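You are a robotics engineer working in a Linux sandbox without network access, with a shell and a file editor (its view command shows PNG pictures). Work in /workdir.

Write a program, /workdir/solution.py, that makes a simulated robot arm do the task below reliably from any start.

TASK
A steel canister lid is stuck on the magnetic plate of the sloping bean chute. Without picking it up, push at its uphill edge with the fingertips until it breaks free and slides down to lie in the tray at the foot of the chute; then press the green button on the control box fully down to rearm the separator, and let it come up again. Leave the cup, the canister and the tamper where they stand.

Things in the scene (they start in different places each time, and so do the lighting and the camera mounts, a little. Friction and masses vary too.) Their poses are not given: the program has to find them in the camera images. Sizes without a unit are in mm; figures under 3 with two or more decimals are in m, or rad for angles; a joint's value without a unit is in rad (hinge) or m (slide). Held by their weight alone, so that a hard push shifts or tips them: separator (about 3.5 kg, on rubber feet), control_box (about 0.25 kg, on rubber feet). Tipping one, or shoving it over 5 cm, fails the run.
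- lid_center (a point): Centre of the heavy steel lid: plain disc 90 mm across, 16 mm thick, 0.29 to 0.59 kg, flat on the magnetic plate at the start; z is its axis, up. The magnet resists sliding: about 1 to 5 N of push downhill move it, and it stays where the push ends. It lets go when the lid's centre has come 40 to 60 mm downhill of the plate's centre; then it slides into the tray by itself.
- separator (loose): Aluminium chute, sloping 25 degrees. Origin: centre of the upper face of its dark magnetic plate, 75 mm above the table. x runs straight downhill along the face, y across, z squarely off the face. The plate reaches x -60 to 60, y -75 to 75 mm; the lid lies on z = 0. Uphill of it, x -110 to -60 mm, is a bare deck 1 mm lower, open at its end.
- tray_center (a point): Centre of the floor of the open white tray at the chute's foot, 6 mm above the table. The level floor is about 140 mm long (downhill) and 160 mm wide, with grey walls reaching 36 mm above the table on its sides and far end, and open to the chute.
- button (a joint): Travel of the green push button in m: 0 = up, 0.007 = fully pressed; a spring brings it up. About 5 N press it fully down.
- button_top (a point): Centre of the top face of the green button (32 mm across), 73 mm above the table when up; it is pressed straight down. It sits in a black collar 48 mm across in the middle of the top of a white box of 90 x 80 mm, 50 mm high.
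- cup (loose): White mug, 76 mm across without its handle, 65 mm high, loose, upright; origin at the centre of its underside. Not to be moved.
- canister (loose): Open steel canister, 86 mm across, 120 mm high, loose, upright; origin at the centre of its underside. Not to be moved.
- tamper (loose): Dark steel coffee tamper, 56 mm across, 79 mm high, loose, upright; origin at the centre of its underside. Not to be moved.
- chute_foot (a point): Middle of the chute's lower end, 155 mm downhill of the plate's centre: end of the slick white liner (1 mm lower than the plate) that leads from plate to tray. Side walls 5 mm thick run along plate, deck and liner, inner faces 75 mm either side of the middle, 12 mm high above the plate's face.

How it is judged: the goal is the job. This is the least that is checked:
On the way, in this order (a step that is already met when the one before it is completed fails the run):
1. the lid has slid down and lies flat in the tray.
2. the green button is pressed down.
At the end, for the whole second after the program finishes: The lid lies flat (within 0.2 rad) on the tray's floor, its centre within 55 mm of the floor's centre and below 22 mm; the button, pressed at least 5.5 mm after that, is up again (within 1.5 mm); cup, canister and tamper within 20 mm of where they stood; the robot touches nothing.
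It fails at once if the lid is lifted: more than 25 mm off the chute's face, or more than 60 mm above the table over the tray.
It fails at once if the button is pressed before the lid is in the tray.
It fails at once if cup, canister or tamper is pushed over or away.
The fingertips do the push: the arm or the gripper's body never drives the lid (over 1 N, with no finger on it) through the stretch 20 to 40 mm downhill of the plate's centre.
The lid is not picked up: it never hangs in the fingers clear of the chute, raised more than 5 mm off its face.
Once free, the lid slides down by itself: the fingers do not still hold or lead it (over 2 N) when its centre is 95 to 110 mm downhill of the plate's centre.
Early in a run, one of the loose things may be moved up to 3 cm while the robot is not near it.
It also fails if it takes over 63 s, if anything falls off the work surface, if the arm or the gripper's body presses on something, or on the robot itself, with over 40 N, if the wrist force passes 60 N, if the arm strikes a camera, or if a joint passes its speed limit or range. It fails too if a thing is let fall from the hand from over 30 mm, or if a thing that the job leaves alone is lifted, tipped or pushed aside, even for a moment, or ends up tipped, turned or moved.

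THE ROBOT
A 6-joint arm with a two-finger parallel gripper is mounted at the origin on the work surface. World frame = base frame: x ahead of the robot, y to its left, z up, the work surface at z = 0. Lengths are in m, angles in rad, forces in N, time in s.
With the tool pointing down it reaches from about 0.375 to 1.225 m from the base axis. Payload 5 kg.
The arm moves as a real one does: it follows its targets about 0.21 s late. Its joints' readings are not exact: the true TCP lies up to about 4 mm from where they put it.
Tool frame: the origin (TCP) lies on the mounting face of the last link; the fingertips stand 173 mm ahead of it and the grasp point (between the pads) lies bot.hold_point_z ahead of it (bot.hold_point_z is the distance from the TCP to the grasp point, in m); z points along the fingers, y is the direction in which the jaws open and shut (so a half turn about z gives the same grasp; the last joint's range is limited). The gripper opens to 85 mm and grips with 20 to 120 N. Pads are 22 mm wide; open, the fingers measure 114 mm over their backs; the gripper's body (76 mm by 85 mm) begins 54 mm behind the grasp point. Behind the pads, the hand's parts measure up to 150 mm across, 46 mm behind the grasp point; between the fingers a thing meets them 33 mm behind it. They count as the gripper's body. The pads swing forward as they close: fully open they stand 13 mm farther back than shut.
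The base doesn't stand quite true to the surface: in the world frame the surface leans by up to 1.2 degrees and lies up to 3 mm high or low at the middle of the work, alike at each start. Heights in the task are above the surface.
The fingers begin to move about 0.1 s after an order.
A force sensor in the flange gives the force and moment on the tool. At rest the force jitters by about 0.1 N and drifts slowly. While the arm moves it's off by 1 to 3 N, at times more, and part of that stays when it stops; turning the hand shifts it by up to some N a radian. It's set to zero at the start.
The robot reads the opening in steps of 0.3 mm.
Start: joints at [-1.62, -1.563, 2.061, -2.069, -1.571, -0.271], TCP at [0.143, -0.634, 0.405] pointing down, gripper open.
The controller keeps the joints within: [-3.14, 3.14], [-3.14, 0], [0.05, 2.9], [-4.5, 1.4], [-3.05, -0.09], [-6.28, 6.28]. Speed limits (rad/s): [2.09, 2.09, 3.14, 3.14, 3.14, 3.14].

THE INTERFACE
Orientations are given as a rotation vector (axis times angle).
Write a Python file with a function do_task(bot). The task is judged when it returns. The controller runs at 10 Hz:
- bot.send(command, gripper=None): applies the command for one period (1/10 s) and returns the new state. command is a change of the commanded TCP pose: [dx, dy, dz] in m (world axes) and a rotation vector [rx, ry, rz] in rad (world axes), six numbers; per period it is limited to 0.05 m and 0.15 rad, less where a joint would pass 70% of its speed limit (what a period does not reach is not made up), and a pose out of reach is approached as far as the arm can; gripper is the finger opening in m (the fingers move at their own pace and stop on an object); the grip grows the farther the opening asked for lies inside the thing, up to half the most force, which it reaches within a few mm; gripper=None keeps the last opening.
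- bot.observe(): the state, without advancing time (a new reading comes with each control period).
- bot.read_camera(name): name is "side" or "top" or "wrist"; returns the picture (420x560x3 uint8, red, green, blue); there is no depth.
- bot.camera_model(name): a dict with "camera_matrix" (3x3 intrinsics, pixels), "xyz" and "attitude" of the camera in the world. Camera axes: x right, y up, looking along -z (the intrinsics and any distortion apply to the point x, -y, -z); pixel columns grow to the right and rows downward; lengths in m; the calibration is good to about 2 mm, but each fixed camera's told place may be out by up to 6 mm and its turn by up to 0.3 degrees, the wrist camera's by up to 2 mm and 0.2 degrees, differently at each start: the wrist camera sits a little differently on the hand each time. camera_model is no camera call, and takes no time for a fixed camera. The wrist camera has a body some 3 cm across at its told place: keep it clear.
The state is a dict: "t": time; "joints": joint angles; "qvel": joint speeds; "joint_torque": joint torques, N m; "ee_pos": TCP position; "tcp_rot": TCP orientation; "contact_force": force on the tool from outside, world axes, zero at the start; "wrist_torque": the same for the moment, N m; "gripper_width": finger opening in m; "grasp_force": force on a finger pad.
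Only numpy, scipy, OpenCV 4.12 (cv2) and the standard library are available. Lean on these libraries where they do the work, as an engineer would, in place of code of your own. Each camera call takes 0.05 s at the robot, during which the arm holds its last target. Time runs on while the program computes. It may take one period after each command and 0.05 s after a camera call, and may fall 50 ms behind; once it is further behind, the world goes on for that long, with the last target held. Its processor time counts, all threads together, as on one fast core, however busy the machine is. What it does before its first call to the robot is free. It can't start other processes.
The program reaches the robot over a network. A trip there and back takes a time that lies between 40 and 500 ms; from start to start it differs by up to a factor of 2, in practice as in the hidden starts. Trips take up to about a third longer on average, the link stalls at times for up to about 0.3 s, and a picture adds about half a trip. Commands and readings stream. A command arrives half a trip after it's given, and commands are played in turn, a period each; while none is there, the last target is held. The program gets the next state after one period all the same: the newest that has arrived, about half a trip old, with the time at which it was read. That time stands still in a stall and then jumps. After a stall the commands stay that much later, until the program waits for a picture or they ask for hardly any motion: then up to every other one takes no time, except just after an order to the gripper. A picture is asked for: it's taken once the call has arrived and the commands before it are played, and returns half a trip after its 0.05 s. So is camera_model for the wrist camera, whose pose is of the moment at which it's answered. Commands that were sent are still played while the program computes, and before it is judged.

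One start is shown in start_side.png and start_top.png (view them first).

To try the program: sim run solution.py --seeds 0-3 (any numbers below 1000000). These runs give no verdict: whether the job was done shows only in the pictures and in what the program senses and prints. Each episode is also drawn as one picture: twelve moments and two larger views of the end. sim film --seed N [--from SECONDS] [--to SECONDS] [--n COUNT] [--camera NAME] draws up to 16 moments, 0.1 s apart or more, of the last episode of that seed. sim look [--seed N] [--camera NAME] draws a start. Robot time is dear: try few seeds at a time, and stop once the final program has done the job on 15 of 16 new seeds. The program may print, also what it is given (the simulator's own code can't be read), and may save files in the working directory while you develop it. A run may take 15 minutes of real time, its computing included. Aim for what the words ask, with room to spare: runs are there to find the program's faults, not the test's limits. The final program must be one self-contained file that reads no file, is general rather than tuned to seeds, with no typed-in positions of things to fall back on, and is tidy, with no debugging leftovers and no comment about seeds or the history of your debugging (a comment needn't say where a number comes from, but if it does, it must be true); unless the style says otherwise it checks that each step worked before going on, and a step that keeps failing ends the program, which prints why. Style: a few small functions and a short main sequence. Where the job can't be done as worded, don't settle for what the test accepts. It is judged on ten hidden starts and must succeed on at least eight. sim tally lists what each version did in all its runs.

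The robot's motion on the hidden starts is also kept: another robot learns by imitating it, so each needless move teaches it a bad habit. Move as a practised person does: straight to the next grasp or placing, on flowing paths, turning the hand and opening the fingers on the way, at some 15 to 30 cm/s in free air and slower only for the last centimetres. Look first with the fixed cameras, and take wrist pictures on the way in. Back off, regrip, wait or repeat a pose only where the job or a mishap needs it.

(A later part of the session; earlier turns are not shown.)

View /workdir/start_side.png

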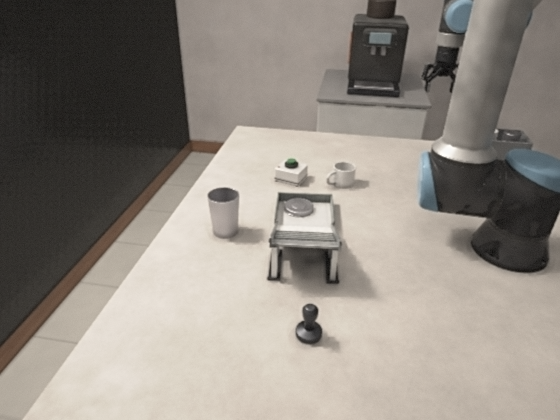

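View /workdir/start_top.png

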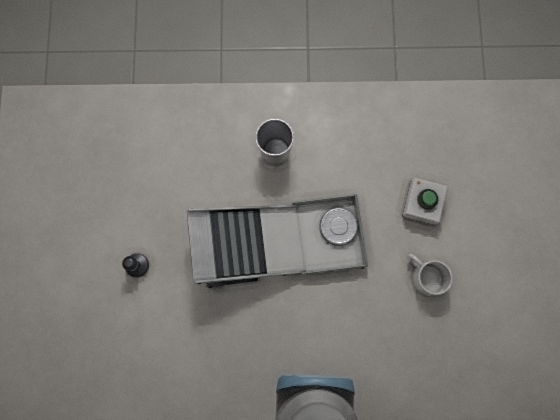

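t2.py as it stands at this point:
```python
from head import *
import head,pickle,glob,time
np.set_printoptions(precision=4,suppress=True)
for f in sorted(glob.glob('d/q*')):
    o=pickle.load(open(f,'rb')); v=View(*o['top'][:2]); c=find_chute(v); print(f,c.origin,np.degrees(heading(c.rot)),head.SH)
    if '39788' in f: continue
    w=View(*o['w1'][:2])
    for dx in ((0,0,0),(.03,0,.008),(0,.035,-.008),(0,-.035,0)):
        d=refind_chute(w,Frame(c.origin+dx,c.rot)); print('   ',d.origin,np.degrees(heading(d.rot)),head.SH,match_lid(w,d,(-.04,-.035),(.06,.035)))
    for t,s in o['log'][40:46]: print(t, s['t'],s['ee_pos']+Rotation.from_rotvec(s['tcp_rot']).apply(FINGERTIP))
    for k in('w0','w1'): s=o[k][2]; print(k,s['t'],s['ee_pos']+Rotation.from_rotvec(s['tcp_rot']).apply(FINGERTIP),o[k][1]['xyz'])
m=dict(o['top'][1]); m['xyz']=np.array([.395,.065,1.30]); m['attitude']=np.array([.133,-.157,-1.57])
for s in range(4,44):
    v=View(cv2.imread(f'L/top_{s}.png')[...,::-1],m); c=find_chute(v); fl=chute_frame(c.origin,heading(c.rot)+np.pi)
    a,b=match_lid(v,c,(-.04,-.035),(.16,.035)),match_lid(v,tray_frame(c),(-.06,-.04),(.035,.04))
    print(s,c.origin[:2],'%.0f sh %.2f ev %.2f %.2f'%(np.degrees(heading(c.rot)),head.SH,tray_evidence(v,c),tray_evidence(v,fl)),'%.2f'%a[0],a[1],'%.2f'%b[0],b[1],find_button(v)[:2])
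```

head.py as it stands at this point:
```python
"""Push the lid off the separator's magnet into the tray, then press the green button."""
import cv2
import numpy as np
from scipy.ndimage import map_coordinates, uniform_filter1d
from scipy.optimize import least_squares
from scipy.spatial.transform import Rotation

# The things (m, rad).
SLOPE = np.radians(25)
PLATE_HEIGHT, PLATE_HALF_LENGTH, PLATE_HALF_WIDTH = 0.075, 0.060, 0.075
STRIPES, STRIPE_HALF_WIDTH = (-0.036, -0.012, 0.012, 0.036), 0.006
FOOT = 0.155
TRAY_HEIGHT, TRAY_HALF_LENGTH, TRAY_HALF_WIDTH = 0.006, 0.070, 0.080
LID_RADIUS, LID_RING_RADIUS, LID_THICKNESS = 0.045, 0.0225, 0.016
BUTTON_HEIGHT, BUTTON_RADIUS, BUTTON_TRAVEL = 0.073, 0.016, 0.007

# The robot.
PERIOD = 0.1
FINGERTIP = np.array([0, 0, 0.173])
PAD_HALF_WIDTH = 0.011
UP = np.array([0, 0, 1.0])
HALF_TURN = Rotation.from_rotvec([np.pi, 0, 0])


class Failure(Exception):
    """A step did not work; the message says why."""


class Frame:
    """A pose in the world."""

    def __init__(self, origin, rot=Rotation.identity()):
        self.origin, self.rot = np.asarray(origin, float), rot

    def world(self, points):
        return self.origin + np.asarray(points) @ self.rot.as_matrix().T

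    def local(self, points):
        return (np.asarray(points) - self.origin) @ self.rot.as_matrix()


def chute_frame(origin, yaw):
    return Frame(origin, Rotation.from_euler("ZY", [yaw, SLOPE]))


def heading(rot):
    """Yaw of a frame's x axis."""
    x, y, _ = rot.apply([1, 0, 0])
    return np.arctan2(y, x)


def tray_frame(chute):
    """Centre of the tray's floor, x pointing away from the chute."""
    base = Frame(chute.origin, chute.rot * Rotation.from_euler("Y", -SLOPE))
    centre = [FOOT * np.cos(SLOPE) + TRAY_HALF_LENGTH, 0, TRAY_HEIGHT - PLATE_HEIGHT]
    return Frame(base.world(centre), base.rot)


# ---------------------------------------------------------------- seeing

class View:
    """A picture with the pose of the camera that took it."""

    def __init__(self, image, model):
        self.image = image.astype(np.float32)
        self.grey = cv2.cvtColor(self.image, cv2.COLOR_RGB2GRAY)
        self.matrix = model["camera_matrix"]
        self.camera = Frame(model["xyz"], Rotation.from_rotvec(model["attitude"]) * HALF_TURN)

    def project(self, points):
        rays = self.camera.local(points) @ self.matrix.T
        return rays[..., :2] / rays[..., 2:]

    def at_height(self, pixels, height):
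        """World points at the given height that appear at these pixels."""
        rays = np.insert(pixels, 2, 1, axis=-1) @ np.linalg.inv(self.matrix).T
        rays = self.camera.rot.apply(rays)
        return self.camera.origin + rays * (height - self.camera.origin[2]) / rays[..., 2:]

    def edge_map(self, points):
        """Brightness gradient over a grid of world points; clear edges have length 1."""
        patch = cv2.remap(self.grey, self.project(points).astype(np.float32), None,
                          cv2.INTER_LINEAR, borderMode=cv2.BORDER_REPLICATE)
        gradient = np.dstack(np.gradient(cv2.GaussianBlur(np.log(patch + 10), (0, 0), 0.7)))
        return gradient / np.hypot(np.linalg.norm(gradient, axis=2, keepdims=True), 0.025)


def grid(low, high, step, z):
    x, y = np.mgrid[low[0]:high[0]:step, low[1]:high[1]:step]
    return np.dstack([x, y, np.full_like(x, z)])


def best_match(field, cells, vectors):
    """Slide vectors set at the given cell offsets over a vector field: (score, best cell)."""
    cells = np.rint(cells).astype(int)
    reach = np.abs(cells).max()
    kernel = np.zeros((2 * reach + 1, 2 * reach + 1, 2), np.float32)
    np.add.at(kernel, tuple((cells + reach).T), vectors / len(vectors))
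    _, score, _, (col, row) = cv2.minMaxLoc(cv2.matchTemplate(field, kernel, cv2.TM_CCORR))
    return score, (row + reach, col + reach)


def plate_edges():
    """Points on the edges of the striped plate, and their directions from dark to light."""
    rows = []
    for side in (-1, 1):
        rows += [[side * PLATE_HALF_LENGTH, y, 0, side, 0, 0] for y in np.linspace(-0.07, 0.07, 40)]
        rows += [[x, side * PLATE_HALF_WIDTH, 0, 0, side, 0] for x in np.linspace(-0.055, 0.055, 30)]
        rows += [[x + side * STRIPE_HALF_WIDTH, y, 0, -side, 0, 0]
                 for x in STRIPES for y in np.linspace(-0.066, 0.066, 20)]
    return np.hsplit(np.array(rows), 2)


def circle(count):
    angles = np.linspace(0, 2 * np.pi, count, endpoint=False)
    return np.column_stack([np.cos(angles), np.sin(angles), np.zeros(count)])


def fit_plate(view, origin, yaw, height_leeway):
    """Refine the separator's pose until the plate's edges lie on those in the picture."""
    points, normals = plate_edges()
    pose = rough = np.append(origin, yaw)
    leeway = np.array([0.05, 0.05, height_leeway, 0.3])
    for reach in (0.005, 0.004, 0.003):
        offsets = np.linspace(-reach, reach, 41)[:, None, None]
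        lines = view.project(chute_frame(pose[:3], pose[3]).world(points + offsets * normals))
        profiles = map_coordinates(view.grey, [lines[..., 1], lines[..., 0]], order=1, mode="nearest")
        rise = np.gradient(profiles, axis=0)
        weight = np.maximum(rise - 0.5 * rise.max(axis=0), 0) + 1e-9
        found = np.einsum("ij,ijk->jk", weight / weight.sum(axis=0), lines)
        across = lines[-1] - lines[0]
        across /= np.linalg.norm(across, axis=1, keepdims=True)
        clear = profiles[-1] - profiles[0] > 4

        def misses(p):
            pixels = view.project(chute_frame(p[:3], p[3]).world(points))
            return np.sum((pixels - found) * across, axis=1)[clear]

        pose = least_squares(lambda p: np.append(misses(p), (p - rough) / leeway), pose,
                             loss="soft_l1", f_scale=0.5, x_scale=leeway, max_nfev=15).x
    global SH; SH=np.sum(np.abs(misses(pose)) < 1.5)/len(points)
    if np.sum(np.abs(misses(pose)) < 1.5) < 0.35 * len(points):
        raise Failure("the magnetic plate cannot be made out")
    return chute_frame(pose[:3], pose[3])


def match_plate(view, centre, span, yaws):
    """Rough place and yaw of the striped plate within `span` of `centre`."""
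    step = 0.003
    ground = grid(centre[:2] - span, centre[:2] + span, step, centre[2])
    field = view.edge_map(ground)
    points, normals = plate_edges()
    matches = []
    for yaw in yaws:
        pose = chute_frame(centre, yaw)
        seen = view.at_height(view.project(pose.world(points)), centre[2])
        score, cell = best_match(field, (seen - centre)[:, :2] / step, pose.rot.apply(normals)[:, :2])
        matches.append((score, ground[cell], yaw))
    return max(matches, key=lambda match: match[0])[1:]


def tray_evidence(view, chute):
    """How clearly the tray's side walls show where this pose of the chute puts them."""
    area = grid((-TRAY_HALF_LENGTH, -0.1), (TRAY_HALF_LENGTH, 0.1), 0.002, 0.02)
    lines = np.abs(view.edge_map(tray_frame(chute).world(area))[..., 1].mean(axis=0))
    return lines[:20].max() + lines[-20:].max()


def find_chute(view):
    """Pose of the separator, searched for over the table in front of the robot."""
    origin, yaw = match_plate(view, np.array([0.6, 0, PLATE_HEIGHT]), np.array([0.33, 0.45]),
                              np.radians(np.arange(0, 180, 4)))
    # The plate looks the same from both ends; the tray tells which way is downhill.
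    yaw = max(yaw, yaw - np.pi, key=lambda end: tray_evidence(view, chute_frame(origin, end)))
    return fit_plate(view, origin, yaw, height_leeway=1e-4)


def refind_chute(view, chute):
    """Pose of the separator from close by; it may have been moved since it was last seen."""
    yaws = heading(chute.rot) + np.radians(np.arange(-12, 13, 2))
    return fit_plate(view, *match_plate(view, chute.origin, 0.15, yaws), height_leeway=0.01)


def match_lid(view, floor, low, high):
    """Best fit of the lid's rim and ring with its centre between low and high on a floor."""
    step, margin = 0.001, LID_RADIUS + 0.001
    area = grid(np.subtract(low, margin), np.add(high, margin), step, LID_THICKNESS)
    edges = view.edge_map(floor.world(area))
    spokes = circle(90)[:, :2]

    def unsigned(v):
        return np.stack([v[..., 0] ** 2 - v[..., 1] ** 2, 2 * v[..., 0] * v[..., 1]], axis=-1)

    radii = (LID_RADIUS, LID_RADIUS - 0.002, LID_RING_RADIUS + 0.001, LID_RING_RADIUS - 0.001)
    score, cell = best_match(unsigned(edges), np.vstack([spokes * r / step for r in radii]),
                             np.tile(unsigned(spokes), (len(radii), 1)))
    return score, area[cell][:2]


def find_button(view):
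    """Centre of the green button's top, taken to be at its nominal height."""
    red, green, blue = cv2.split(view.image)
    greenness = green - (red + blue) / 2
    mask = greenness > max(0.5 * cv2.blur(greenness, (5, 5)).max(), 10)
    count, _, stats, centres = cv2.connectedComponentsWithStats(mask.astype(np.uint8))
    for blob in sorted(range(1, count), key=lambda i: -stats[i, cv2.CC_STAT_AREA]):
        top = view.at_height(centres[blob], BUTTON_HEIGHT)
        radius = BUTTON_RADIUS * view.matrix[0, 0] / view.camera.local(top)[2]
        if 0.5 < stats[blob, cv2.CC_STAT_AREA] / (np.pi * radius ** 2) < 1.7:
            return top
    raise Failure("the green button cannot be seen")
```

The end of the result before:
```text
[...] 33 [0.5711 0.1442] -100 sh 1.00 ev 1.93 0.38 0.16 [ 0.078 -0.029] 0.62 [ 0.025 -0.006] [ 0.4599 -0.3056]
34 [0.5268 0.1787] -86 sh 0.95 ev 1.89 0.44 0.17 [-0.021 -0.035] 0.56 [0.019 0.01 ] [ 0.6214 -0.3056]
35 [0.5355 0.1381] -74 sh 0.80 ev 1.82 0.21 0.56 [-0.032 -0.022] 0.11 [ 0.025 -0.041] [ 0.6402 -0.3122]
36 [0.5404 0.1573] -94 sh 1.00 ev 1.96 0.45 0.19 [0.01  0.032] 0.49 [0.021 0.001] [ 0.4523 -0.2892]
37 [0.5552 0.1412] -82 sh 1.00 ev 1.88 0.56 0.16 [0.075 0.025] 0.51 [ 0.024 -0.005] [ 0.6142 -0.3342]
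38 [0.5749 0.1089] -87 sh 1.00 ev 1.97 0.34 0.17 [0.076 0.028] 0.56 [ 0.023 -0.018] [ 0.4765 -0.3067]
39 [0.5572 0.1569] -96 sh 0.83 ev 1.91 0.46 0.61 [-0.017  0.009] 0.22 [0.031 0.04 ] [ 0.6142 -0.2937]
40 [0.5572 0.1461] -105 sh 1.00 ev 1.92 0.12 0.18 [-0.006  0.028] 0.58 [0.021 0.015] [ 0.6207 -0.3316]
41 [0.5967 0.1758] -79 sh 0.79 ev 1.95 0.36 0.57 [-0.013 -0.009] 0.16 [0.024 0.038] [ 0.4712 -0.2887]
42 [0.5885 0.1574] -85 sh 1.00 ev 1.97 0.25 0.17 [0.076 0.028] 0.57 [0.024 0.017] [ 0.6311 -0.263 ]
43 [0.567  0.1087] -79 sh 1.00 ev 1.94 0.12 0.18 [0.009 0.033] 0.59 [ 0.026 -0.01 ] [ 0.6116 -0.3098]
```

```bash
cd /workdir; cat > t3.py <<'E'
from head import *
import head,pickle,glob
from scipy.signal import find_peaks
np.set_printoptions(precision=4,suppress=True,linewidth=200)
for f in sorted(glob.glob('d/q*')):
    if '39788' in f: continue
    o=pickle.load(open(f,'rb')); c=find_chute(View(*o['top'][:2])); w=View(*o['w1'][:2])
    d=refind_chute(w,Frame(c.origin+(0,.035,-.008),c.rot)); print(d.origin)
    p=cv2.remap(w.grey,w.project(d.world(grid((-.08,-.1),(.08,.1),.00025,0))).astype('f4'),None,cv2.INTER_CUBIC)
    for x in (-.052,-.036,.036,.052):
        i=int((x+.08)/.00025); q=p[i-12:i+12].mean(0); g=np.gradient(q); k=[k for k in find_peaks(abs(g),height=1.5)[0] if abs(k*.25-100)>62]
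        print(x,[(float(j*.25-100),round(float(g[j]))) for j in k])
    for y in (-.06,.06):
        i=int((y+.1)/.00025); q=p[:,i-12:i+12].mean(1); g=np.gradient(q); print(y,find_peaks(abs(g),height=2.5)[0]*.25-80)
E
python3 t3.py
```

```text
[0.5528 0.1317 0.0746]
-0.052 [(-81.0, -2), (-79.75, 3), (-74.75, -21), (-71.0, -4), (-62.25, 2), (79.25, 4), (82.0, 18), (83.75, -2), (86.25, -2), (87.75, 3)]
-0.036 [(-80.75, -2), (-79.75, 2), (-74.75, -21), (-70.75, -3), (-69.0, 2), (-67.25, 6), (-64.0, 2), (-62.5, 4), (75.25, -9), (79.5, 6), (82.25, 16), (84.0, -2), (86.75, -2), (88.0, 3)]
0.036 [(-80.75, -8), (-77.0, 4), (-75.0, -18), (-71.25, -4), (-69.25, 2), (-67.5, 6), (-62.75, 3), (75.75, -8), (80.25, 3), (82.75, 20), (84.75, -3), (85.75, 3), (87.75, -11)]
0.052 [(-80.75, -7), (-79.5, 2), (-77.25, 3), (-75.0, -21), (-71.25, -4), (-69.75, 2), (-66.75, 2), (-63.5, 2), (-62.5, 3), (78.75, -2), (80.5, 3), (83.0, 19), (84.75, -3), (85.75, 4), (87.75, -12)]
-0.06 [-79.5  -75.   -59.75 -42.75 -30.5  -30.   -18.5   -6.25  -5.75   5.75  18.    29.75  42.    58.5   60.25]
0.06 [-59.5  -42.75   1.75   9.    18.    29.5   41.5   60.  ]
[0.5333 0.1467 0.0733]
-0.052 [(-80.5, 9), (-74.75, -22), (-71.0, -2), (-70.0, -2), (-69.0, 2), (-67.25, 2), (-66.5, 2), (-64.5, -2), (76.25, -2), (79.25, 4), (81.75, 21), (83.5, -5), (87.75, 4)]
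-0.036 [(-80.5, 5), (-78.25, 3), (-75.0, -21), (-71.0, -4), (-68.0, 3), (-65.25, -2), (-63.25, 21), (-62.75, 21), (75.25, -9), (79.25, 4), (81.75, 23), (83.5, -6), (88.0, 3)]
0.036 [(-80.25, 3), (-78.25, 2), (-75.0, -24), (-71.0, -3), (-67.5, 8), (-63.75, 2), (75.5, -8), (78.25, -2), (79.75, 4), (82.25, 19), (84.0, -2), (87.25, -5)]
0.052 [(-80.0, 2), (-75.0, -24), (-71.5, -3), (78.5, -2), (80.0, 2), (82.5, 20), (84.25, -2), (87.5, -6)]
-0.06 [-60.5  -60.   -54.25 -53.5  -52.75 -52.25 -51.5  -17.5  -16.75 -16.25  -6.5   -6.     5.75  18.    29.75  42.25  60.  ]
0.06 [-59.5  -42.   -30.   -18.25  -6.     5.75  18.    29.75  41.75  60.  ]
[0.5297 0.1485 0.0759]
-0.052 [(-92.75, -6), (-91.25, 2), (-87.0, -16), (-84.0, -4), (69.5, 22), (75.0, 6)]
-0.036 [(-93.0, -5), (-91.5, 2), (-87.0, -17), (-83.75, -3), (-79.5, 7), (62.5, -5), (64.25, -2), (66.5, 3), (69.5, 20), (75.0, 8)]
0.036 [(-92.5, 10), (-87.5, -15), (-84.0, -4), (-82.75, 2), (-79.75, 7), (62.75, -7), (64.5, -2), (66.75, 3), (69.75, 20), (73.5, -3), (75.0, 12)]
0.052 [(-92.5, 10), (-87.5, -14), (-84.0, -5), (-83.0, 2), (-81.75, 2), (63.5, -2), (66.75, 2), (69.75, 21), (73.75, -3), (75.25, 11)]
-0.06 [-59.75 -42.   -30.5  -18.5   -6.5    5.75  17.75  29.75  41.75  60.5   61.  ]
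0.06 [-62.25 -59.25 -58.75 -41.75 -30.25 -18.    -6.     5.75  17.75  30.    41.75  60.  ]
```

```bash
cd /workdir; python3 - <<'E'
s=open('head.py').read()
s=s.replace("rows += [[x, side * PLATE_HALF_WIDTH, 0, 0, side, 0] for x in np.linspace(-0.055, 0.055, 30)]","rows += [[x, side * PLATE_HALF_WIDTH, WALL_HEIGHT, 0, side, 0]\n                 for x in np.linspace(-0.055, 0.055, 30)]")
s=s.replace("FOOT = 0.155","WALL_HEIGHT, FOOT = 0.012, 0.155")
open('head.py','w').write(s)
E
python3 t2.py | grep -v '^\[' | cut -c1-130
```

```text
d/q0.39569.pkl [0.5642 0.1273 0.075 ] -106.83497416336499 0.7933333333333333
    [0.5569 0.1302 0.0751] -107.27874900182283 0.75 (0.6278344392776489, array([-0.013,  0.016]))
    [0.5569 0.1302 0.0751] -107.2790693413737 0.75 (0.6278868317604065, array([-0.013,  0.016]))
    [0.5569 0.1302 0.0751] -107.28290902366045 0.75 (0.6279729604721069, array([-0.013,  0.016]))
    [0.5569 0.1302 0.0751] -107.27932475208186 0.75 (0.6277979612350464, array([-0.013,  0.016]))
w0 4.9417 [0.5551 0.1017 0.1966] [ 0.5228 -0.0185  0.2941]
w1 5.2833 [0.5566 0.1045 0.1964] [ 0.5233 -0.0175  0.294 ]
d/q0.39788.pkl [0.5368 0.1897 0.075 ] -101.2655503993863 0.8433333333333334
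d/q0.40514.pkl [0.541  0.1434 0.075 ] -74.48769076295751 0.8166666666666667
    [0.5372 0.1477 0.0733] -75.34259037910083 0.75 (0.5849745273590088, array([-0.031, -0.019]))
    [0.5372 0.1477 0.0733] -75.34267309163607 0.75 (0.5850261449813843, array([-0.031, -0.019]))
    [0.5372 0.1477 0.0733] -75.34244502882147 0.75 (0.5850391387939453, array([-0.031, -0.019]))
    [0.5372 0.1477 0.0733] -75.34214360382117 0.7533333333333333 (0.5850253701210022, array([-0.031, -0.019]))
w0 5.0167 [0.547  0.1189 0.1966] [ 0.5844 -0.0001  0.2941]
w1 5.3667 [0.5486 0.122  0.1964] [0.585  0.0009 0.294 ]
d/q0.41416.pkl [0.5228 0.1475 0.075 ] -97.95374835579092 0.9533333333333334
    [0.5213 0.15   0.0756] -98.64142331944537 0.9366666666666666 (0.18485195934772491, array([0.018, 0.031]))
    [0.5213 0.15   0.0756] -98.64303663708158 0.9366666666666666 (0.18475224077701569, array([0.018, 0.031]))
    [0.5213 0.15   0.0756] -98.64357310668892 0.9366666666666666 (0.18491747975349426, array([0.018, 0.031]))
    [0.5213 0.15   0.0756] -98.64170408947783 0.9366666666666666 (0.18486391007900238, array([0.018, 0.031]))
w0 4.8833 [0.5193 0.1216 0.1966] [ 0.5041 -0.0024  0.2942]
w1 5.1333 [0.5207 0.1245 0.1964] [ 0.5047 -0.0009  0.294 ]
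4 [0.581  0.1394] -110 sh 1.00 ev 1.84 0.31 0.18 [ 0.01  -0.031] 0.59 [ 0.019 -0.006] [ 0.4473 -0.283 ]
5 [0.5753 0.1782] -97 sh 1.00 ev 1.93 0.43 0.18 [ 0.01  -0.032] 0.54 [ 0.02  -0.006] [ 0.6263 -0.2634]
6 [0.5468 0.1417] -95 sh 1.00 ev 1.77 0.38 0.16 [0.075 0.03 ] 0.53 [0.022 0.005] [ 0.5897 -0.2618]
7 [0.5736 0.1715] -106 sh 1.00 ev 1.97 0.31 0.18 [0.012 0.034] 0.60 [0.022 0.014] [ 0.4428 -0.2964]
8 [0.5457 0.2049] -82 sh 1.00 ev 1.88 0.42 0.16 [-0.02  -0.033] 0.61 [ 0.021 -0.006] [ 0.597  -0.2948]
9 [0.5677 0.128 ] -78 sh 0.82 ev 1.90 0.32 0.48 [-0.001  0.016] 0.12 [0.026 0.031] [ 0.6108 -0.2714]
10 [0.601  0.1312] -104 sh 1.00 ev 1.90 0.35 0.18 [ 0.01  -0.032] 0.61 [ 0.018 -0.014] [ 0.4736 -0.2498]
11 [0.5268 0.1304] -106 sh 1.00 ev 1.81 0.48 0.17 [ 0.01  -0.035] 0.55 [0.019 0.015] [ 0.4891 -0.2993]
12 [0.5396 0.1954] -102 sh 0.79 ev 1.91 0.50 0.66 [ 0.027 -0.012] 0.17 [0.026 0.033] [ 0.4833 -0.265 ]
13 [0.5799 0.1742] -98 sh 1.00 ev 1.88 0.47 0.17 [0.033 0.033] 0.51 [0.021 0.021] [ 0.4968 -0.2703]
14 [0.5912 0.1436] -79 sh 1.00 ev 1.97 0.23 0.17 [0.076 0.031] 0.63 [0.023 0.004] [ 0.4742 -0.2777]
15 [0.5786 0.1595] -107 sh 1.00 ev 1.93 0.43 0.16 [0.033 0.032] 0.57 [ 0.02  -0.014] [ 0.4722 -0.2799]
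16 [0.5526 0.1387] -106 sh 0.59 ev 1.37 0.43 0.67 [-0.012 -0.017] 0.19 [ 0.035 -0.021] [ 0.3992 -0.269 ]
17 [0.5783 0.1005] -96 sh 1.00 ev 1.93 0.49 0.17 [ 0.074 -0.032] 0.53 [ 0.023 -0.003] [ 0.4741 -0.332 ]
18 [0.5698 0.1543] -106 sh 1.00 ev 1.83 0.34 0.18 [ 0.01  -0.033] 0.49 [0.019 0.003] [ 0.4767 -0.3188]
19 [0.5297 0.1985] -105 sh 0.85 ev 1.89 0.48 0.17 [-0.041 -0.036] 0.57 [0.021 0.02 ] [ 0.4487 -0.2568]
20 [0.5493 0.1558] -89 sh 1.00 ev 1.82 0.42 0.18 [ 0.076 -0.033] 0.54 [ 0.019 -0.019] [ 0.6219 -0.2985]
21 [0.556  0.1737] -104 sh 0.79 ev 1.89 0.29 0.59 [-0.018  0.019] 0.14 [-0.024  0.04 ] [ 0.6336 -0.2905]
22 [0.5449 0.1067] -85 sh 0.77 ev 1.95 0.39 0.63 [-0.024  0.019] 0.14 [0.029 0.038] [ 0.4462 -0.3117]
23 [0.5844 0.1579] -105 sh 0.84 ev 1.96 0.33 0.58 [-0.016  0.013] 0.18 [0.033 0.039] [ 0.4877 -0.2878]
24 [0.5418 0.1219] -91 sh 0.77 ev 1.96 0.56 0.52 [-0.02   0.002] 0.12 [ 0.032 -0.038] [ 0.6257 -0.3351]
25 [0.5511 0.1016] -93 sh 0.90 ev 1.97 0.34 0.54 [ 0.062 -0.012] 0.20 [0.031 0.04 ] [ 0.6432 -0.2743]
26 [0.559  0.1164] -84 sh 0.81 ev 1.80 0.16 0.56 [0.002 0.   ] 0.14 [ 0.028 -0.04 ] [ 0.467  -0.3075]
27 [0.5873 0.1154] -97 sh 1.00 ev 1.97 0.41 0.21 [0.032 0.035] 0.57 [0.019 0.012] [ 0.471  -0.2784]
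28 [0.5609 0.1668] -107 sh 1.00 ev 1.96 0.13 0.19 [0.032 0.032] 0.58 [ 0.013 -0.006] [ 0.4514 -0.2895]
29 [0.522  0.1294] -97 sh 0.87 ev 1.93 0.40 0.54 [ 0.057 -0.018] 0.13 [0.035 0.03 ] [ 0.4472 -0.3335]
30 [0.5228 0.142 ] -86 sh 0.84 ev 1.91 0.84 0.73 [-0.014  0.016] 0.17 [0.031 0.035] [ 0.6364 -0.2986]
31 [0.5569 0.1144] -85 sh 1.00 ev 1.87 0.21 0.17 [ 0.075 -0.032] 0.53 [-0.031 -0.019] [ 0.5154 -0.2993]
32 [0.5484 0.1561] -95 sh 1.00 ev 1.93 0.47 0.17 [-0.005  0.029] 0.57 [0.025 0.022] [ 0.6525 -0.2712]
33 [0.5698 0.1444] -100 sh 1.00 ev 1.93 0.39 0.16 [ 0.078 -0.028] 0.62 [ 0.025 -0.005] [ 0.4599 -0.3056]
34 [0.5253 0.1786] -86 sh 0.97 ev 1.90 0.40 0.17 [-0.021 -0.035] 0.56 [0.019 0.012] [ 0.6214 -0.3056]
35 [0.534  0.1376] -74 sh 0.80 ev 1.82 0.25 0.56 [-0.032 -0.02 ] 0.13 [ 0.024 -0.041] [ 0.6402 -0.3122]
36 [0.5391 0.1574] -94 sh 1.00 ev 1.96 0.46 0.19 [0.01  0.034] 0.49 [0.021 0.002] [ 0.4523 -0.2892]
37 [0.5535 0.1409] -82 sh 1.00 ev 1.89 0.56 0.16 [0.056 0.032] 0.53 [ 0.024 -0.003] [ 0.6142 -0.3342]
38 [0.5729 0.1088] -87 sh 1.00 ev 1.97 0.34 0.17 [0.076 0.03 ] 0.55 [ 0.023 -0.016] [ 0.4765 -0.3067]
39 [0.5557 0.1571] -96 sh 0.81 ev 1.92 0.46 0.61 [-0.017  0.011] 0.21 [0.029 0.04 ] [ 0.6142 -0.2937]
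40 [0.5559 0.1465] -105 sh 1.00 ev 1.91 0.12 0.17 [0.033 0.033] 0.58 [0.021 0.017] [ 0.6207 -0.3316]
41 [0.5945 0.1753] -79 sh 0.81 ev 1.95 0.36 0.57 [-0.013 -0.007] 0.16 [0.024 0.04 ] [ 0.4712 -0.2887]
42 [0.5865 0.1572] -85 sh 1.00 ev 1.97 0.23 0.17 [0.076 0.03 ] 0.57 [0.023 0.019] [ 0.6311 -0.263 ]
43 [0.5654 0.1083] -80 sh 1.00 ev 1.94 0.12 0.18 [ 0.009 -0.036] 0.59 [ 0.026 -0.008] [ 0.6116 -0.3098]
```

```bash
cd /workdir; python3 - <<'E'
s=open('head.py').read()
def rep(a,b):
    global s
    assert a in s,a
    s=s.replace(a,b)
rep("    global SH; SH=np.sum(np.abs(misses(pose)) < 1.5)/len(points)\n","")
rep("def refind_chute(view, chute):","def refind_chute(view, chute, height_leeway):")
rep('"""Pose of the separator from close by; it may have been moved since it was last seen."""','"""Pose of the separator near where it was last seen; it may have been moved since."""')
rep("0.15, yaws), height_leeway=0.01)","0.15, yaws), height_leeway)")
rep("def find_button(view):",'''def find_lid(view, chute):
    """Where the lid is: ("chute" or "tray", its x and y there), or (None, None) if not seen."""
    on_chute = match_lid(view, chute, (-0.05, -0.035), (FOOT, 0.035))
    in_tray = match_lid(view, tray_frame(chute), (-0.07, -0.04), (0.035, 0.04))
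    place, (score, centre) = max(("chute", on_chute), ("tray", in_tray), key=lambda p: p[1][0])
    return (place, centre) if score > 0.33 else (None, None)


def find_button(view):''')
open('head.py','w').write(s)
E
cat > tail.py <<'E'


# ---------------------------------------------------------------- moving

class Arm:
    """Steers the point between the fingertips, keeping track of the commanded pose."""

    def __init__(self, bot):
        self.bot, self.state = bot, bot.observe()
        self.rot = Rotation.from_rotvec(self.state["tcp_rot"])
        self.tip = self.measured_tip()

    def measured_tip(self):
        return self.state["ee_pos"] + Rotation.from_rotvec(self.state["tcp_rot"]).apply(FINGERTIP)

    def step(self, tip, rot, opening=None):
        shift = tip - rot.apply(FINGERTIP) - (self.tip - self.rot.apply(FINGERTIP))
        self.state = self.bot.send([*shift, *(rot * self.rot.inv()).as_rotvec()], opening)
        self.tip, self.rot = tip, rot

    def follow(self, legs, opening=None):
        """Run through legs of (tip, orientation, speed) without stopping, corners rounded."""
        first = self.rot
        poses, times = [np.append(self.tip, np.zeros(3))], [0.0]
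        for tip, rot, speed in legs:
            poses.append(np.append(tip, (rot * first.inv()).as_rotvec()))
            travel, turn = np.linalg.norm((poses[-1] - poses[-2]).reshape(2, 3), axis=1)
            times.append(times[-1] + max(travel / speed, turn / TURN_SPEED, 1e-3))
        ticks = np.arange(-2 * PERIOD, times[-1] + 3 * PERIOD, PERIOD)
        path = np.column_stack([np.interp(ticks, times, column) for column in np.transpose(poses)])
        for pose in uniform_filter1d(path, 5, axis=0, mode="nearest")[1:]:
            self.step(pose[:3], Rotation.from_rotvec(pose[3:]) * first, opening)
            if np.linalg.norm(self.state["contact_force"]) > BUMP_FORCE:
                self.back_off()
                raise Failure("the hand ran into something")

    def back_off(self):
        for _ in range(5):
            self.step(self.tip + self.rot.apply([0, 0, -0.012]), self.rot)

    def look(self, camera):
        """Take a picture; for the wrist camera, let the arm catch up with its target first."""
        for _ in range(15):
            if camera != "wrist" or np.linalg.norm(self.measured_tip() - self.tip) < 0.002:
                break
            self.step(self.tip, self.rot)
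        image = self.bot.read_camera(camera)
        view = View(image, self.bot.camera_model(camera))
        self.state = self.bot.observe()
        return view


# ---------------------------------------------------------------- the job

def lid_at_rest(arm, view, chute):
    """Where the lid is in the top camera; if it is on the move, where it comes to rest."""
    place, centre = find_lid(view, chute)
    for _ in range(12):
        if place == "tray" and centre[0] > WELL_IN_TRAY:
            return place, centre
        last_place, last_centre = place, centre
        place, centre = find_lid(arm.look("top"), chute)
        if place and place == last_place and np.linalg.norm(centre - last_centre) < 0.002:
            return place, centre
    raise Failure("the lid cannot be seen at rest on the chute or in the tray")


def push_lid(arm, chute, lid):
    """Push the lid downhill off the magnet and lift away. False if it had left by itself."""
    arm.follow([(chute.world([-0.03, lid[1], 0.12]), chute.rot * HALF_TURN, TRAVEL_SPEED)], PUSH_OPENING)
    view = arm.look("wrist")
    chute = refind_chute(view, chute, height_leeway=0.01)
    place, lid = find_lid(view, chute)
    if place != "chute":
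        return []
    hand = chute.rot * HALF_TURN
    behind = PAD_HALF_WIDTH + np.sqrt(LID_RADIUS ** 2 - (PUSH_OPENING / 2) ** 2)
    start, end = lid[0] - behind - 0.015, LID_FREE - behind
    return [(chute.world([start, lid[1], 0.03]), hand, 0.18),
            (chute.world([start, lid[1], PUSH_HEIGHT]), hand, 0.07),
            (chute.world([end, lid[1], PUSH_HEIGHT]), hand, 0.06),
            (chute.world([end, lid[1], PUSH_HEIGHT]), hand, 0.06),
            (chute.world([end + 0.01, lid[1], 0.05]), hand, 0.12)]


def approach_button(arm, button, legs):
    tip, rot = legs[-1][:2] if legs else (arm.tip, arm.rot)
    way = (button - tip) * [1, 1, 0]
    hand = Rotation.from_euler("Z", heading(rot)) * HALF_TURN
    arm.follow(legs, None) if legs else None
    arm.follow([(button + 0.08 * UP - 0.03 * way / np.linalg.norm(way), hand, TRAVEL_SPEED)], 0.0)


def press_button(arm):
    top = find_button(arm.look("wrist"))
    arm.follow([(top + 0.03 * UP, arm.rot, 0.15), (top + 0.008 * UP, arm.rot, 0.08)])
    rest = arm.state["contact_force"][2]
    while arm.state["contact_force"][2] - rest < 9 and arm.tip[2] > top[2] - 0.02:
        arm.step(arm.tip - 0.0006 * UP, arm.rot)
    for _ in range(6): arm.step(arm.tip, arm.rot)
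    for _ in range(10): arm.step(arm.tip + 0.0012 * UP, arm.rot)
    arm.follow([(top + 0.05 * UP, arm.rot, 0.15)])


def do_task(bot):
    arm = Arm(bot)
    view = arm.look("top")
    chute, button = find_chute(view), find_button(view)
    place, lid = lid_at_rest(arm, view, chute)
    print(place, lid)
    legs = push_lid(arm, chute, lid) if place == "chute" else []
    approach_button(arm, button, legs)
    view = arm.look("top")
    place, lid = lid_at_rest(arm, view, refind_chute(view, chute, height_leeway=1e-4))
    print(place, lid)
    if place == "tray":
        press_button(arm)
E
cat > consts.py <<'E'
TRAVEL_SPEED=.28; TURN_SPEED=.8; BUMP_FORCE=25; WELL_IN_TRAY=-.025; PUSH_OPENING=.025; PUSH_HEIGHT=.006; LID_FREE=.072
E
cat > dbg.py <<'E'


import pickle as _p
_task=do_task
class _Rec:
    def __init__(s,b): s.b=b; s.log=[]; s.pics=[]; s.hold_point_z=b.hold_point_z
    def observe(s): return s.b.observe()
    def send(s,c,g=None):
        st=s.b.send(c,g); s.log.append((np.array(c),g,st)); return st
    def read_camera(s,n): s.im=s.b.read_camera(n); return s.im
    def camera_model(s,n):
        m=s.b.camera_model(n); s.pics.append((n,s.im,m,s.b.observe()['t'],len(s.log))); return m
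def do_task(bot):
    r=_Rec(bot)
    try: _task(r)
    finally:
        k='%.5f'%r.pics[0][2]['xyz'][0]; print('log',k); _p.dump((r.log,r.pics),open(f'/workdir/d/r{k}.pkl','wb'))
E
cat > show.py <<'E'
import sys,pickle,numpy as np
from scipy.spatial.transform import Rotation as R
np.set_printoptions(precision=1,suppress=True)
log,pics=pickle.load(open(f'd/r{sys.argv[1]}.pkl','rb'))
for i,(c,g,s) in enumerate(log):
    for p in pics:
        if p[4]==i: print('   pic',p[0],p[3])
    if i>=int(sys.argv[2]): print(i,'%.2f'%s['t'],c[:3]*1e3,(s['ee_pos']+R.from_rotvec(s['tcp_rot']).apply([0,0,.173]))*1e3,s['contact_force'],'%.1f'%(s['gripper_width']*1e3))
E
cat head.py consts.py tail.py dbg.py > dev.py; sim run dev.py --seeds 0; python3 show.py 0.39569 28
```

```text
seed 0: ran (17.85 s, 0.2 s of it while the program computed)
  peaks (forces smoothed over 0.04 s; joint_speed as a share of its limit): {'wrist_N': 45.14, 'joint_speed': 0.25}
  printed:
    chute [-0.013  0.015]
    tray [0.013 0.016]
    log 0.39569
seed 0 drawn, picture: /workdir/pics/film_9_0.png
1 run
   pic top 0.15
   pic top 0.5583
28 3.47 [13.  22.1 -2.1] [473.4 -71.1 204.6] [ 1.8 -1.1  1.9] 24.9
29 3.58 [12.9 22.1 -2.1] [489.8 -42.9 203.2] [ 2.1 -1.5  1.9] 24.9
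30 3.67 [11.4 19.5 -1.9] [502.7 -20.8 202.2] [ 1.2 -1.8  2. ] 24.9
31 3.77 [ 8.8 15.1 -1.5] [516.8   3.3 201.1] [ 2.5 -2.1  2.7] 24.9
32 3.88 [ 6.2 10.7 -1. ] [530.6  26.9 199.9] [ 3.4 -0.7  2.5] 24.9
33 3.97 [ 3.6  6.2 -0.6] [542.  47. 199.] [ 2.4 -1.2  1.6] 24.9
34 4.08 [ 1.   1.8 -0.2] [554.1  68.5 198. ] [ 3.2 -2.   2.4] 24.9
35 4.16 [0. 0. 0.] [560.1  79.3 197.4] [ 3.  -2.7  1.9] 24.9
36 4.28 [0. 0. 0.] [566.5  91.  196.9] [ 3.1 -1.2  2.7] 24.9
37 4.38 [0. 0. 0.] [569.4  96.3 196.6] [ 2.3 -1.   2.3] 24.9
38 4.48 [0. 0. 0.] [570.8  98.9 196.5] [ 2.6 -1.3  2.3] 24.9
   pic wrist 4.85
39 4.95 [ 0.6  2.9 -2. ] [571.7 100.5 196.4] [ 2.5 -1.6  2.4] 24.9
40 5.03 [ 1.3  5.8 -4. ] [571.7 100.5 196.4] [ 2.3 -1.8  2.4] 24.9
41 5.14 [ 1.9  8.8 -6. ] [572.  101.4 195.8] [ 1.9 -2.3  1.9] 24.9
42 5.25 [ 2.5 11.7 -8.1] [572.6 104.2 193.9] [ 2.3 -3.2  2.9] 24.9
43 5.36 [  3.2  14.6 -10.1] [574.  109.8 189.9] [ 2.4 -2.   3.2] 24.9
44 5.44 [ 3.1 14.2 -9.9] [575.6 116.3 185.4] [ 2.2 -2.3  3.2] 24.9
45 5.55 [ 2.6 11.8 -9.2] [578.4 127.7 177.5] [ 2.5 -1.6  3.9] 24.9
46 5.63 [ 2.2  9.5 -8.5] [580.8 138.2 170.2] [ 1.7 -1.3  2.7] 24.9
47 5.73 [ 1.7  7.1 -7.7] [583.8 151.1 160.9] [ 3.4 -2.1  3.8] 24.9
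48 5.85 [ 0.9  3.6 -6.4] [586.9 164.9 150.3] [ 2.9 -1.7  2.2] 24.9
49 5.94 [ 0.  0. -5.] [589.  174.1 142.5] [ 3.5 -1.4  2.7] 24.9
50 6.05 [-0.5 -1.6 -4.3] [590.8 182.3 134. ] [ 2.7 -1.2  2.6] 24.9
51 6.15 [-1.  -3.2 -3.5] [591.8 186.7 127.4] [ 2.8 -1.1  2.8] 24.9
52 6.26 [-1.5 -4.8 -2.7] [592.1 188.3 121.5] [ 2.2 -1.6  2.5] 24.9
53 6.35 [-1.6 -5.2 -2.5] [591.8 187.7 117.2] [ 2.7 -1.2  2.9] 24.9
54 6.44 [-1.6 -5.2 -2.5] [591.1 185.5 113.7] [ 2.5 -1.1  2.1] 24.9
55 6.55 [-1.6 -5.2 -2.5] [589.8 181.4 110.3] [ 2.1 -1.8  2.3] 24.9
56 6.65 [-1.6 -5.2 -2.5] [588.4 176.8 107.5] [ 3.4 -1.6  2.8] 24.9
57 6.73 [-1.6 -5.2 -2.5] [587.1 172.7 105.3] [ 2.7 -1.7  2.6] 24.9
58 6.84 [-1.6 -5.2 -2.5] [585.4 167.2 102.5] [ 3.  -1.6  2.6] 24.9
59 6.96 [-1.6 -5.2 -2.5] [583.5 161.1  99.5] [ 2.4 -1.7  2.7] 24.9
60 7.06 [-1.6 -5.2 -2.5] [581.8 156.   97. ] [ 2.5 -1.4  2.8] 24.9
61 7.15 [-1.6 -5.2 -2.5] [580.4 151.2  94.6] [ 2.9 -1.1  3.2] 24.9
62 7.25 [-1.6 -5.2 -2.5] [578.7 146.   92.1] [ 2.7 -1.3  1.7] 24.9
63 7.33 [-1.6 -5.2 -2.5] [577.4 141.7  90. ] [ 2.8 -1.7  2.3] 24.9
64 7.44 [-1.6 -5.2 -2.5] [575.6 136.1  87.2] [ 2.4 -1.   2.1] 24.9
65 7.55 [-1.7 -5.5 -0.4] [573.9 130.7  84.6] [ 3.2 -1.   2.4] 24.9
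66 7.66 [-1.8 -5.9  2. ] [572.2 125.2  81.9] [ 2.6 -1.4  2.3] 24.9
67 7.73 [-2.  -6.2  4.4] [570.9 121.3  80.4] [ 2.6 -0.7  2.3] 24.9
68 7.84 [-2.  -6.4  6.6] [569.  115.4  79.5] [ 3.1 -1.2  2.4] 24.9
69 7.95 [-1.7 -5.4  7.1] [567.1 109.2  80.9] [ 2.4 -1.1  2.3] 24.9
70 8.04 [-1.3 -4.   5.4] [565.3 103.6  84.1] [ 2.7 -1.1  1.8] 24.9
71 8.15 [-0.8 -2.6  3.5] [563.4  97.1  89.7] [ 2.1 -1.9  2.1] 24.9
72 8.25 [-0.4 -1.2  1.6] [561.8  91.8  95.6] [ 2.7 -2.2  2.5] 24.9
73 8.34 [ 1.4 -4.5  1.1] [560.5  87.8 100.5] [ 2.4 -2.1  3.3] 24.9
74 8.46 [ 2.8 -9.   2.2] [559.4  84.1 105.1] [ 2.5 -1.3  2.6] 24.9
75 8.52 [  4.2 -13.4   3.3] [559.1  82.4 106.6] [ 2.3 -1.   2.3] 21.4
76 8.65 [  5.7 -17.9   4.3] [559.7  75.7 108.9] [ 2.4 -2.   1.7] 1.8
77 8.75 [  7.1 -22.3   5.2] [561.6  66.  110.4] [ 3.3 -0.4  2.3] 0.0
78 8.86 [  7.1 -22.2   5. ] [564.9  50.1 112.4] [ 1.8 -0.7  0.9] 0.0
79 8.96 [  7.1 -22.2   4.9] [569.1  30.  114.8] [ 2.1 -1.9  1.8] 0.0
80 9.06 [  7.1 -22.1   4.7] [574.2   6.1 117.7] [ 1.5 -1.7  2.3] 0.0
81 9.13 [  7.2 -22.1   4.5] [578.2 -13.2 120. ] [ 3.1 -1.6  2.5] 0.0
82 9.25 [  7.2 -22.    4.3] [584.6 -44.2 123.7] [ 2.9 -1.3  1.8] 0.0
83 9.35 [  7.2 -22.    4.2] [590.1 -71.2 127. ] [ 3.3 -1.2  1. ] 0.0
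84 9.45 [  7.2 -22.    4. ] [595.6 -98.4 130.3] [ 3.  -1.1  2.2] 0.0
85 9.56 [  7.2 -22.    3.8] [ 601.5 -127.9  133.8] [ 3.3 -1.3  0.7] 0.0
86 9.64 [  6.5 -19.9   3.3] [ 606.1 -150.6  136.5] [ 4.6 -2.7  1.6] 0.0
87 9.75 [  5.1 -15.5   2.5] [ 612.  -180.1  140.1] [ 2.6 -1.9  0.7] 0.0
88 9.85 [  3.6 -11.1   1.7] [ 617.4 -206.8  143.3] [ 2.7 -1.4  1.2] 0.0
89 9.95 [ 2.2 -6.7  1. ] [ 622.2 -231.1  146.2] [ 2.5 -1.1 -0.2] 0.0
90 10.04 [ 0.8 -2.3  0.3] [ 625.9 -249.9  148.6] [ 3.  -0.7 -0.1] 0.0
   pic top 10.2917
91 10.39 [0. 0. 0.] [ 632.4 -284.4  152.6] [ 2.8 -1.1 -0.5] 0.0
92 10.49 [0. 0. 0.] [ 632.8 -286.2  152.8] [ 2.8 -1.3 -0.3] 0.0
   pic wrist 10.825
93 10.93 [ 0.1 -1.4 -2.7] [ 633.  -287.4  153. ] [ 2.7 -1.  -0.1] 0.0
94 11.03 [ 0.1 -2.7 -5.3] [ 633.  -287.4  152.9] [ 2.7 -0.9  0.4] 0.0
95 11.11 [ 0.2 -4.1 -8. ] [ 633.1 -287.9  152.1] [ 2.5 -1.2  0.1] 0.0
96 11.21 [  0.2  -5.1 -10.4] [ 633.1 -289.3  149.5] [ 2.5 -0.5 -0. ] 0.0
97 11.31 [  0.2  -5.1 -12. ] [ 633.3 -291.8  144.5] [ 2.6 -1.5  0.6] 0.0
98 11.41 [  0.1  -3.7 -10.9] [ 633.5 -295.5  137.2] [ 3.2 -1.9 -0.4] 0.0
99 11.50 [ 0.1 -2.4 -9.1] [ 633.7 -299.6  128.5] [ 2.7 -1.4 -1.1] 0.0
100 11.62 [ 0.  -1.  -6.4] [ 633.8 -304.7  116.1] [ 2.3 -1.8  0.2] 0.0
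101 11.71 [ 0.  0. -4.] [ 633.9 -307.9  106.8] [ 2.8 -1.7  0.1] 0.0
102 11.80 [ 0.   0.  -2.4] [ 633.9 -310.2   99.1] [ 2.9 -1.3  0.1] 0.0
103 11.92 [ 0.   0.  -0.8] [ 633.9 -311.8   91.4] [ 3.6 -1.5  0.3] 0.0
104 12.03 [ 0.   0.  -0.6] [ 633.9 -312.5   86.4] [ 2.7 -1.9 -0.6] 0.0
105 12.08 [ 0.   0.  -0.6] [ 633.9 -312.6   84.5] [ 3.  -1.3 -0.1] 0.0
106 12.21 [ 0.   0.  -0.6] [ 633.9 -312.8   82.1] [ 2.6 -1.5  0.2] 0.0
107 12.31 [ 0.   0.  -0.6] [ 634.  -312.8   81. ] [ 2.6 -1.1  0.2] 0.0
108 12.43 [ 0.   0.  -0.6] [ 634.  -312.9   80.1] [ 2.6 -0.9 -0.1] 0.0
109 12.52 [ 0.   0.  -0.6] [ 634.  -312.9   79.4] [ 3. -1. -0.] 0.0
110 12.62 [ 0.   0.  -0.6] [ 634.  -312.9   78.8] [ 2.9 -1.1  0.4] 0.0
111 12.71 [ 0.   0.  -0.6] [ 634.  -312.9   78.3] [ 2.9 -1.2  0.3] 0.0
112 12.80 [ 0.   0.  -0.6] [ 634.  -312.9   77.7] [ 2.9 -0.9  0.2] 0.0
113 12.91 [ 0.   0.  -0.6] [ 634.  -312.9   77.1] [ 2.2 -1.   1.7] 0.0
114 13.02 [ 0.   0.  -0.6] [ 634.  -312.9   76.5] [ 2.5 -1.1  2. ] 0.0
115 13.11 [ 0.   0.  -0.6] [ 634.  -312.9   75.9] [ 2.1 -0.7  2.3] 0.0
116 13.22 [ 0.   0.  -0.6] [ 634.  -312.9   75.2] [ 1.6 -1.1  2.7] 0.0
117 13.32 [ 0.   0.  -0.6] [ 634.  -312.9   74.7] [ 1.3 -1.2  2.8] 0.0
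118 13.43 [ 0.   0.  -0.6] [ 634.  -312.9   74.1] [ 1.  -0.6  3.4] 0.0
119 13.51 [ 0.   0.  -0.6] [ 634.  -312.9   73.6] [ 0.8 -0.5  3.5] 0.0
120 13.62 [ 0.   0.  -0.6] [ 634.  -313.    72.9] [ 0.6 -0.8  3.7] 0.0
121 13.72 [ 0.   0.  -0.6] [ 634.  -313.    72.4] [ 0.5 -0.6  3.9] 0.0
122 13.82 [ 0.   0.  -0.6] [ 634.  -313.    71.8] [ 0.6 -0.7  4.3] 0.0
123 13.92 [ 0.   0.  -0.6] [ 634.  -313.    71.2] [-0.  -0.5  4.7] 0.0
124 14.02 [ 0.   0.  -0.6] [ 634.  -313.    70.6] [-0.1 -0.3  5.2] 0.0
125 14.12 [ 0.   0.  -0.6] [ 634.1 -313.1   70.2] [-4.   2.6 15.5] 0.0
126 14.18 [0. 0. 0.] [ 634.2 -313.1   70.1] [-6.8  4.8 21.7] 0.0
127 14.32 [0. 0. 0.] [ 634.3 -313.2   69.7] [-12.3   8.8  33.6] 0.0
128 14.40 [0. 0. 0.] [ 634.4 -313.3   69.6] [-14.3  10.1  38.1] 0.0
129 14.51 [0. 0. 0.] [ 634.6 -313.4   69.6] [-13.2   9.9  38.2] 0.0
130 14.62 [0. 0. 0.] [ 634.6 -313.4   69.6] [-14.1  10.1  39.8] 0.0
131 14.72 [0. 0. 0.] [ 634.6 -313.4   69.6] [-14.4  10.3  40.2] 0.0
132 14.82 [0.  0.  1.2] [ 634.6 -313.4   69.6] [-14.3  10.5  40.4] 0.0
133 14.92 [0.  0.  1.2] [ 634.6 -313.4   69.6] [-14.2  10.2  40.2] 0.0
134 15.01 [0.  0.  1.2] [ 634.5 -313.4   69.7] [-12.5   8.7  34.6] 0.0
135 15.12 [0.  0.  1.2] [ 634.4 -313.2   70.1] [-6.7  4.4 20.5] 0.0
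136 15.22 [0.  0.  1.2] [ 634.2 -313.1   70.5] [ 0.3 -0.6  5. ] 0.0
137 15.32 [0.  0.  1.2] [ 634.1 -313.    71.3] [ 1.4 -1.2  4.4] 0.0
138 15.43 [0.  0.  1.2] [ 634.1 -313.    72.5] [ 2.1 -1.2  3.7] 0.0
139 15.50 [0.  0.  1.2] [ 634.1 -313.    73.4] [ 2.1 -1.4  3.3] 0.0
140 15.60 [0.  0.  1.2] [ 634.1 -313.    74.5] [ 2.6 -1.7  2.6] 0.0
141 15.71 [0.  0.  1.2] [ 634.1 -313.    75.8] [ 3.4 -1.   2.2] 0.0
142 15.82 [0. 0. 3.] [ 634.1 -313.    77.1] [ 3.2 -1.3  1.2] -0.0
143 15.92 [0. 0. 6.] [ 634.  -312.9   78.2] [ 2.8 -1.  -0.6] 0.0
144 16.02 [0.  0.  8.6] [ 634.  -312.9   79.8] [ 2.6 -1.3 -0.5] 0.0
145 16.12 [0.  0.  8.6] [ 633.9 -312.8   82.8] [ 3.  -1.2 -0.5] 0.0
146 16.22 [0.  0.  8.6] [ 633.9 -312.8   88. ] [ 2.8 -1.5 -0.5] 0.0
147 16.32 [0.  0.  5.6] [ 634.  -312.9   95. ] [ 2.8 -1.2 -0.4] 0.0
148 16.40 [0.  0.  2.6] [ 634.  -312.9  101.6] [ 2.  -1.9 -0.2] 0.0
```

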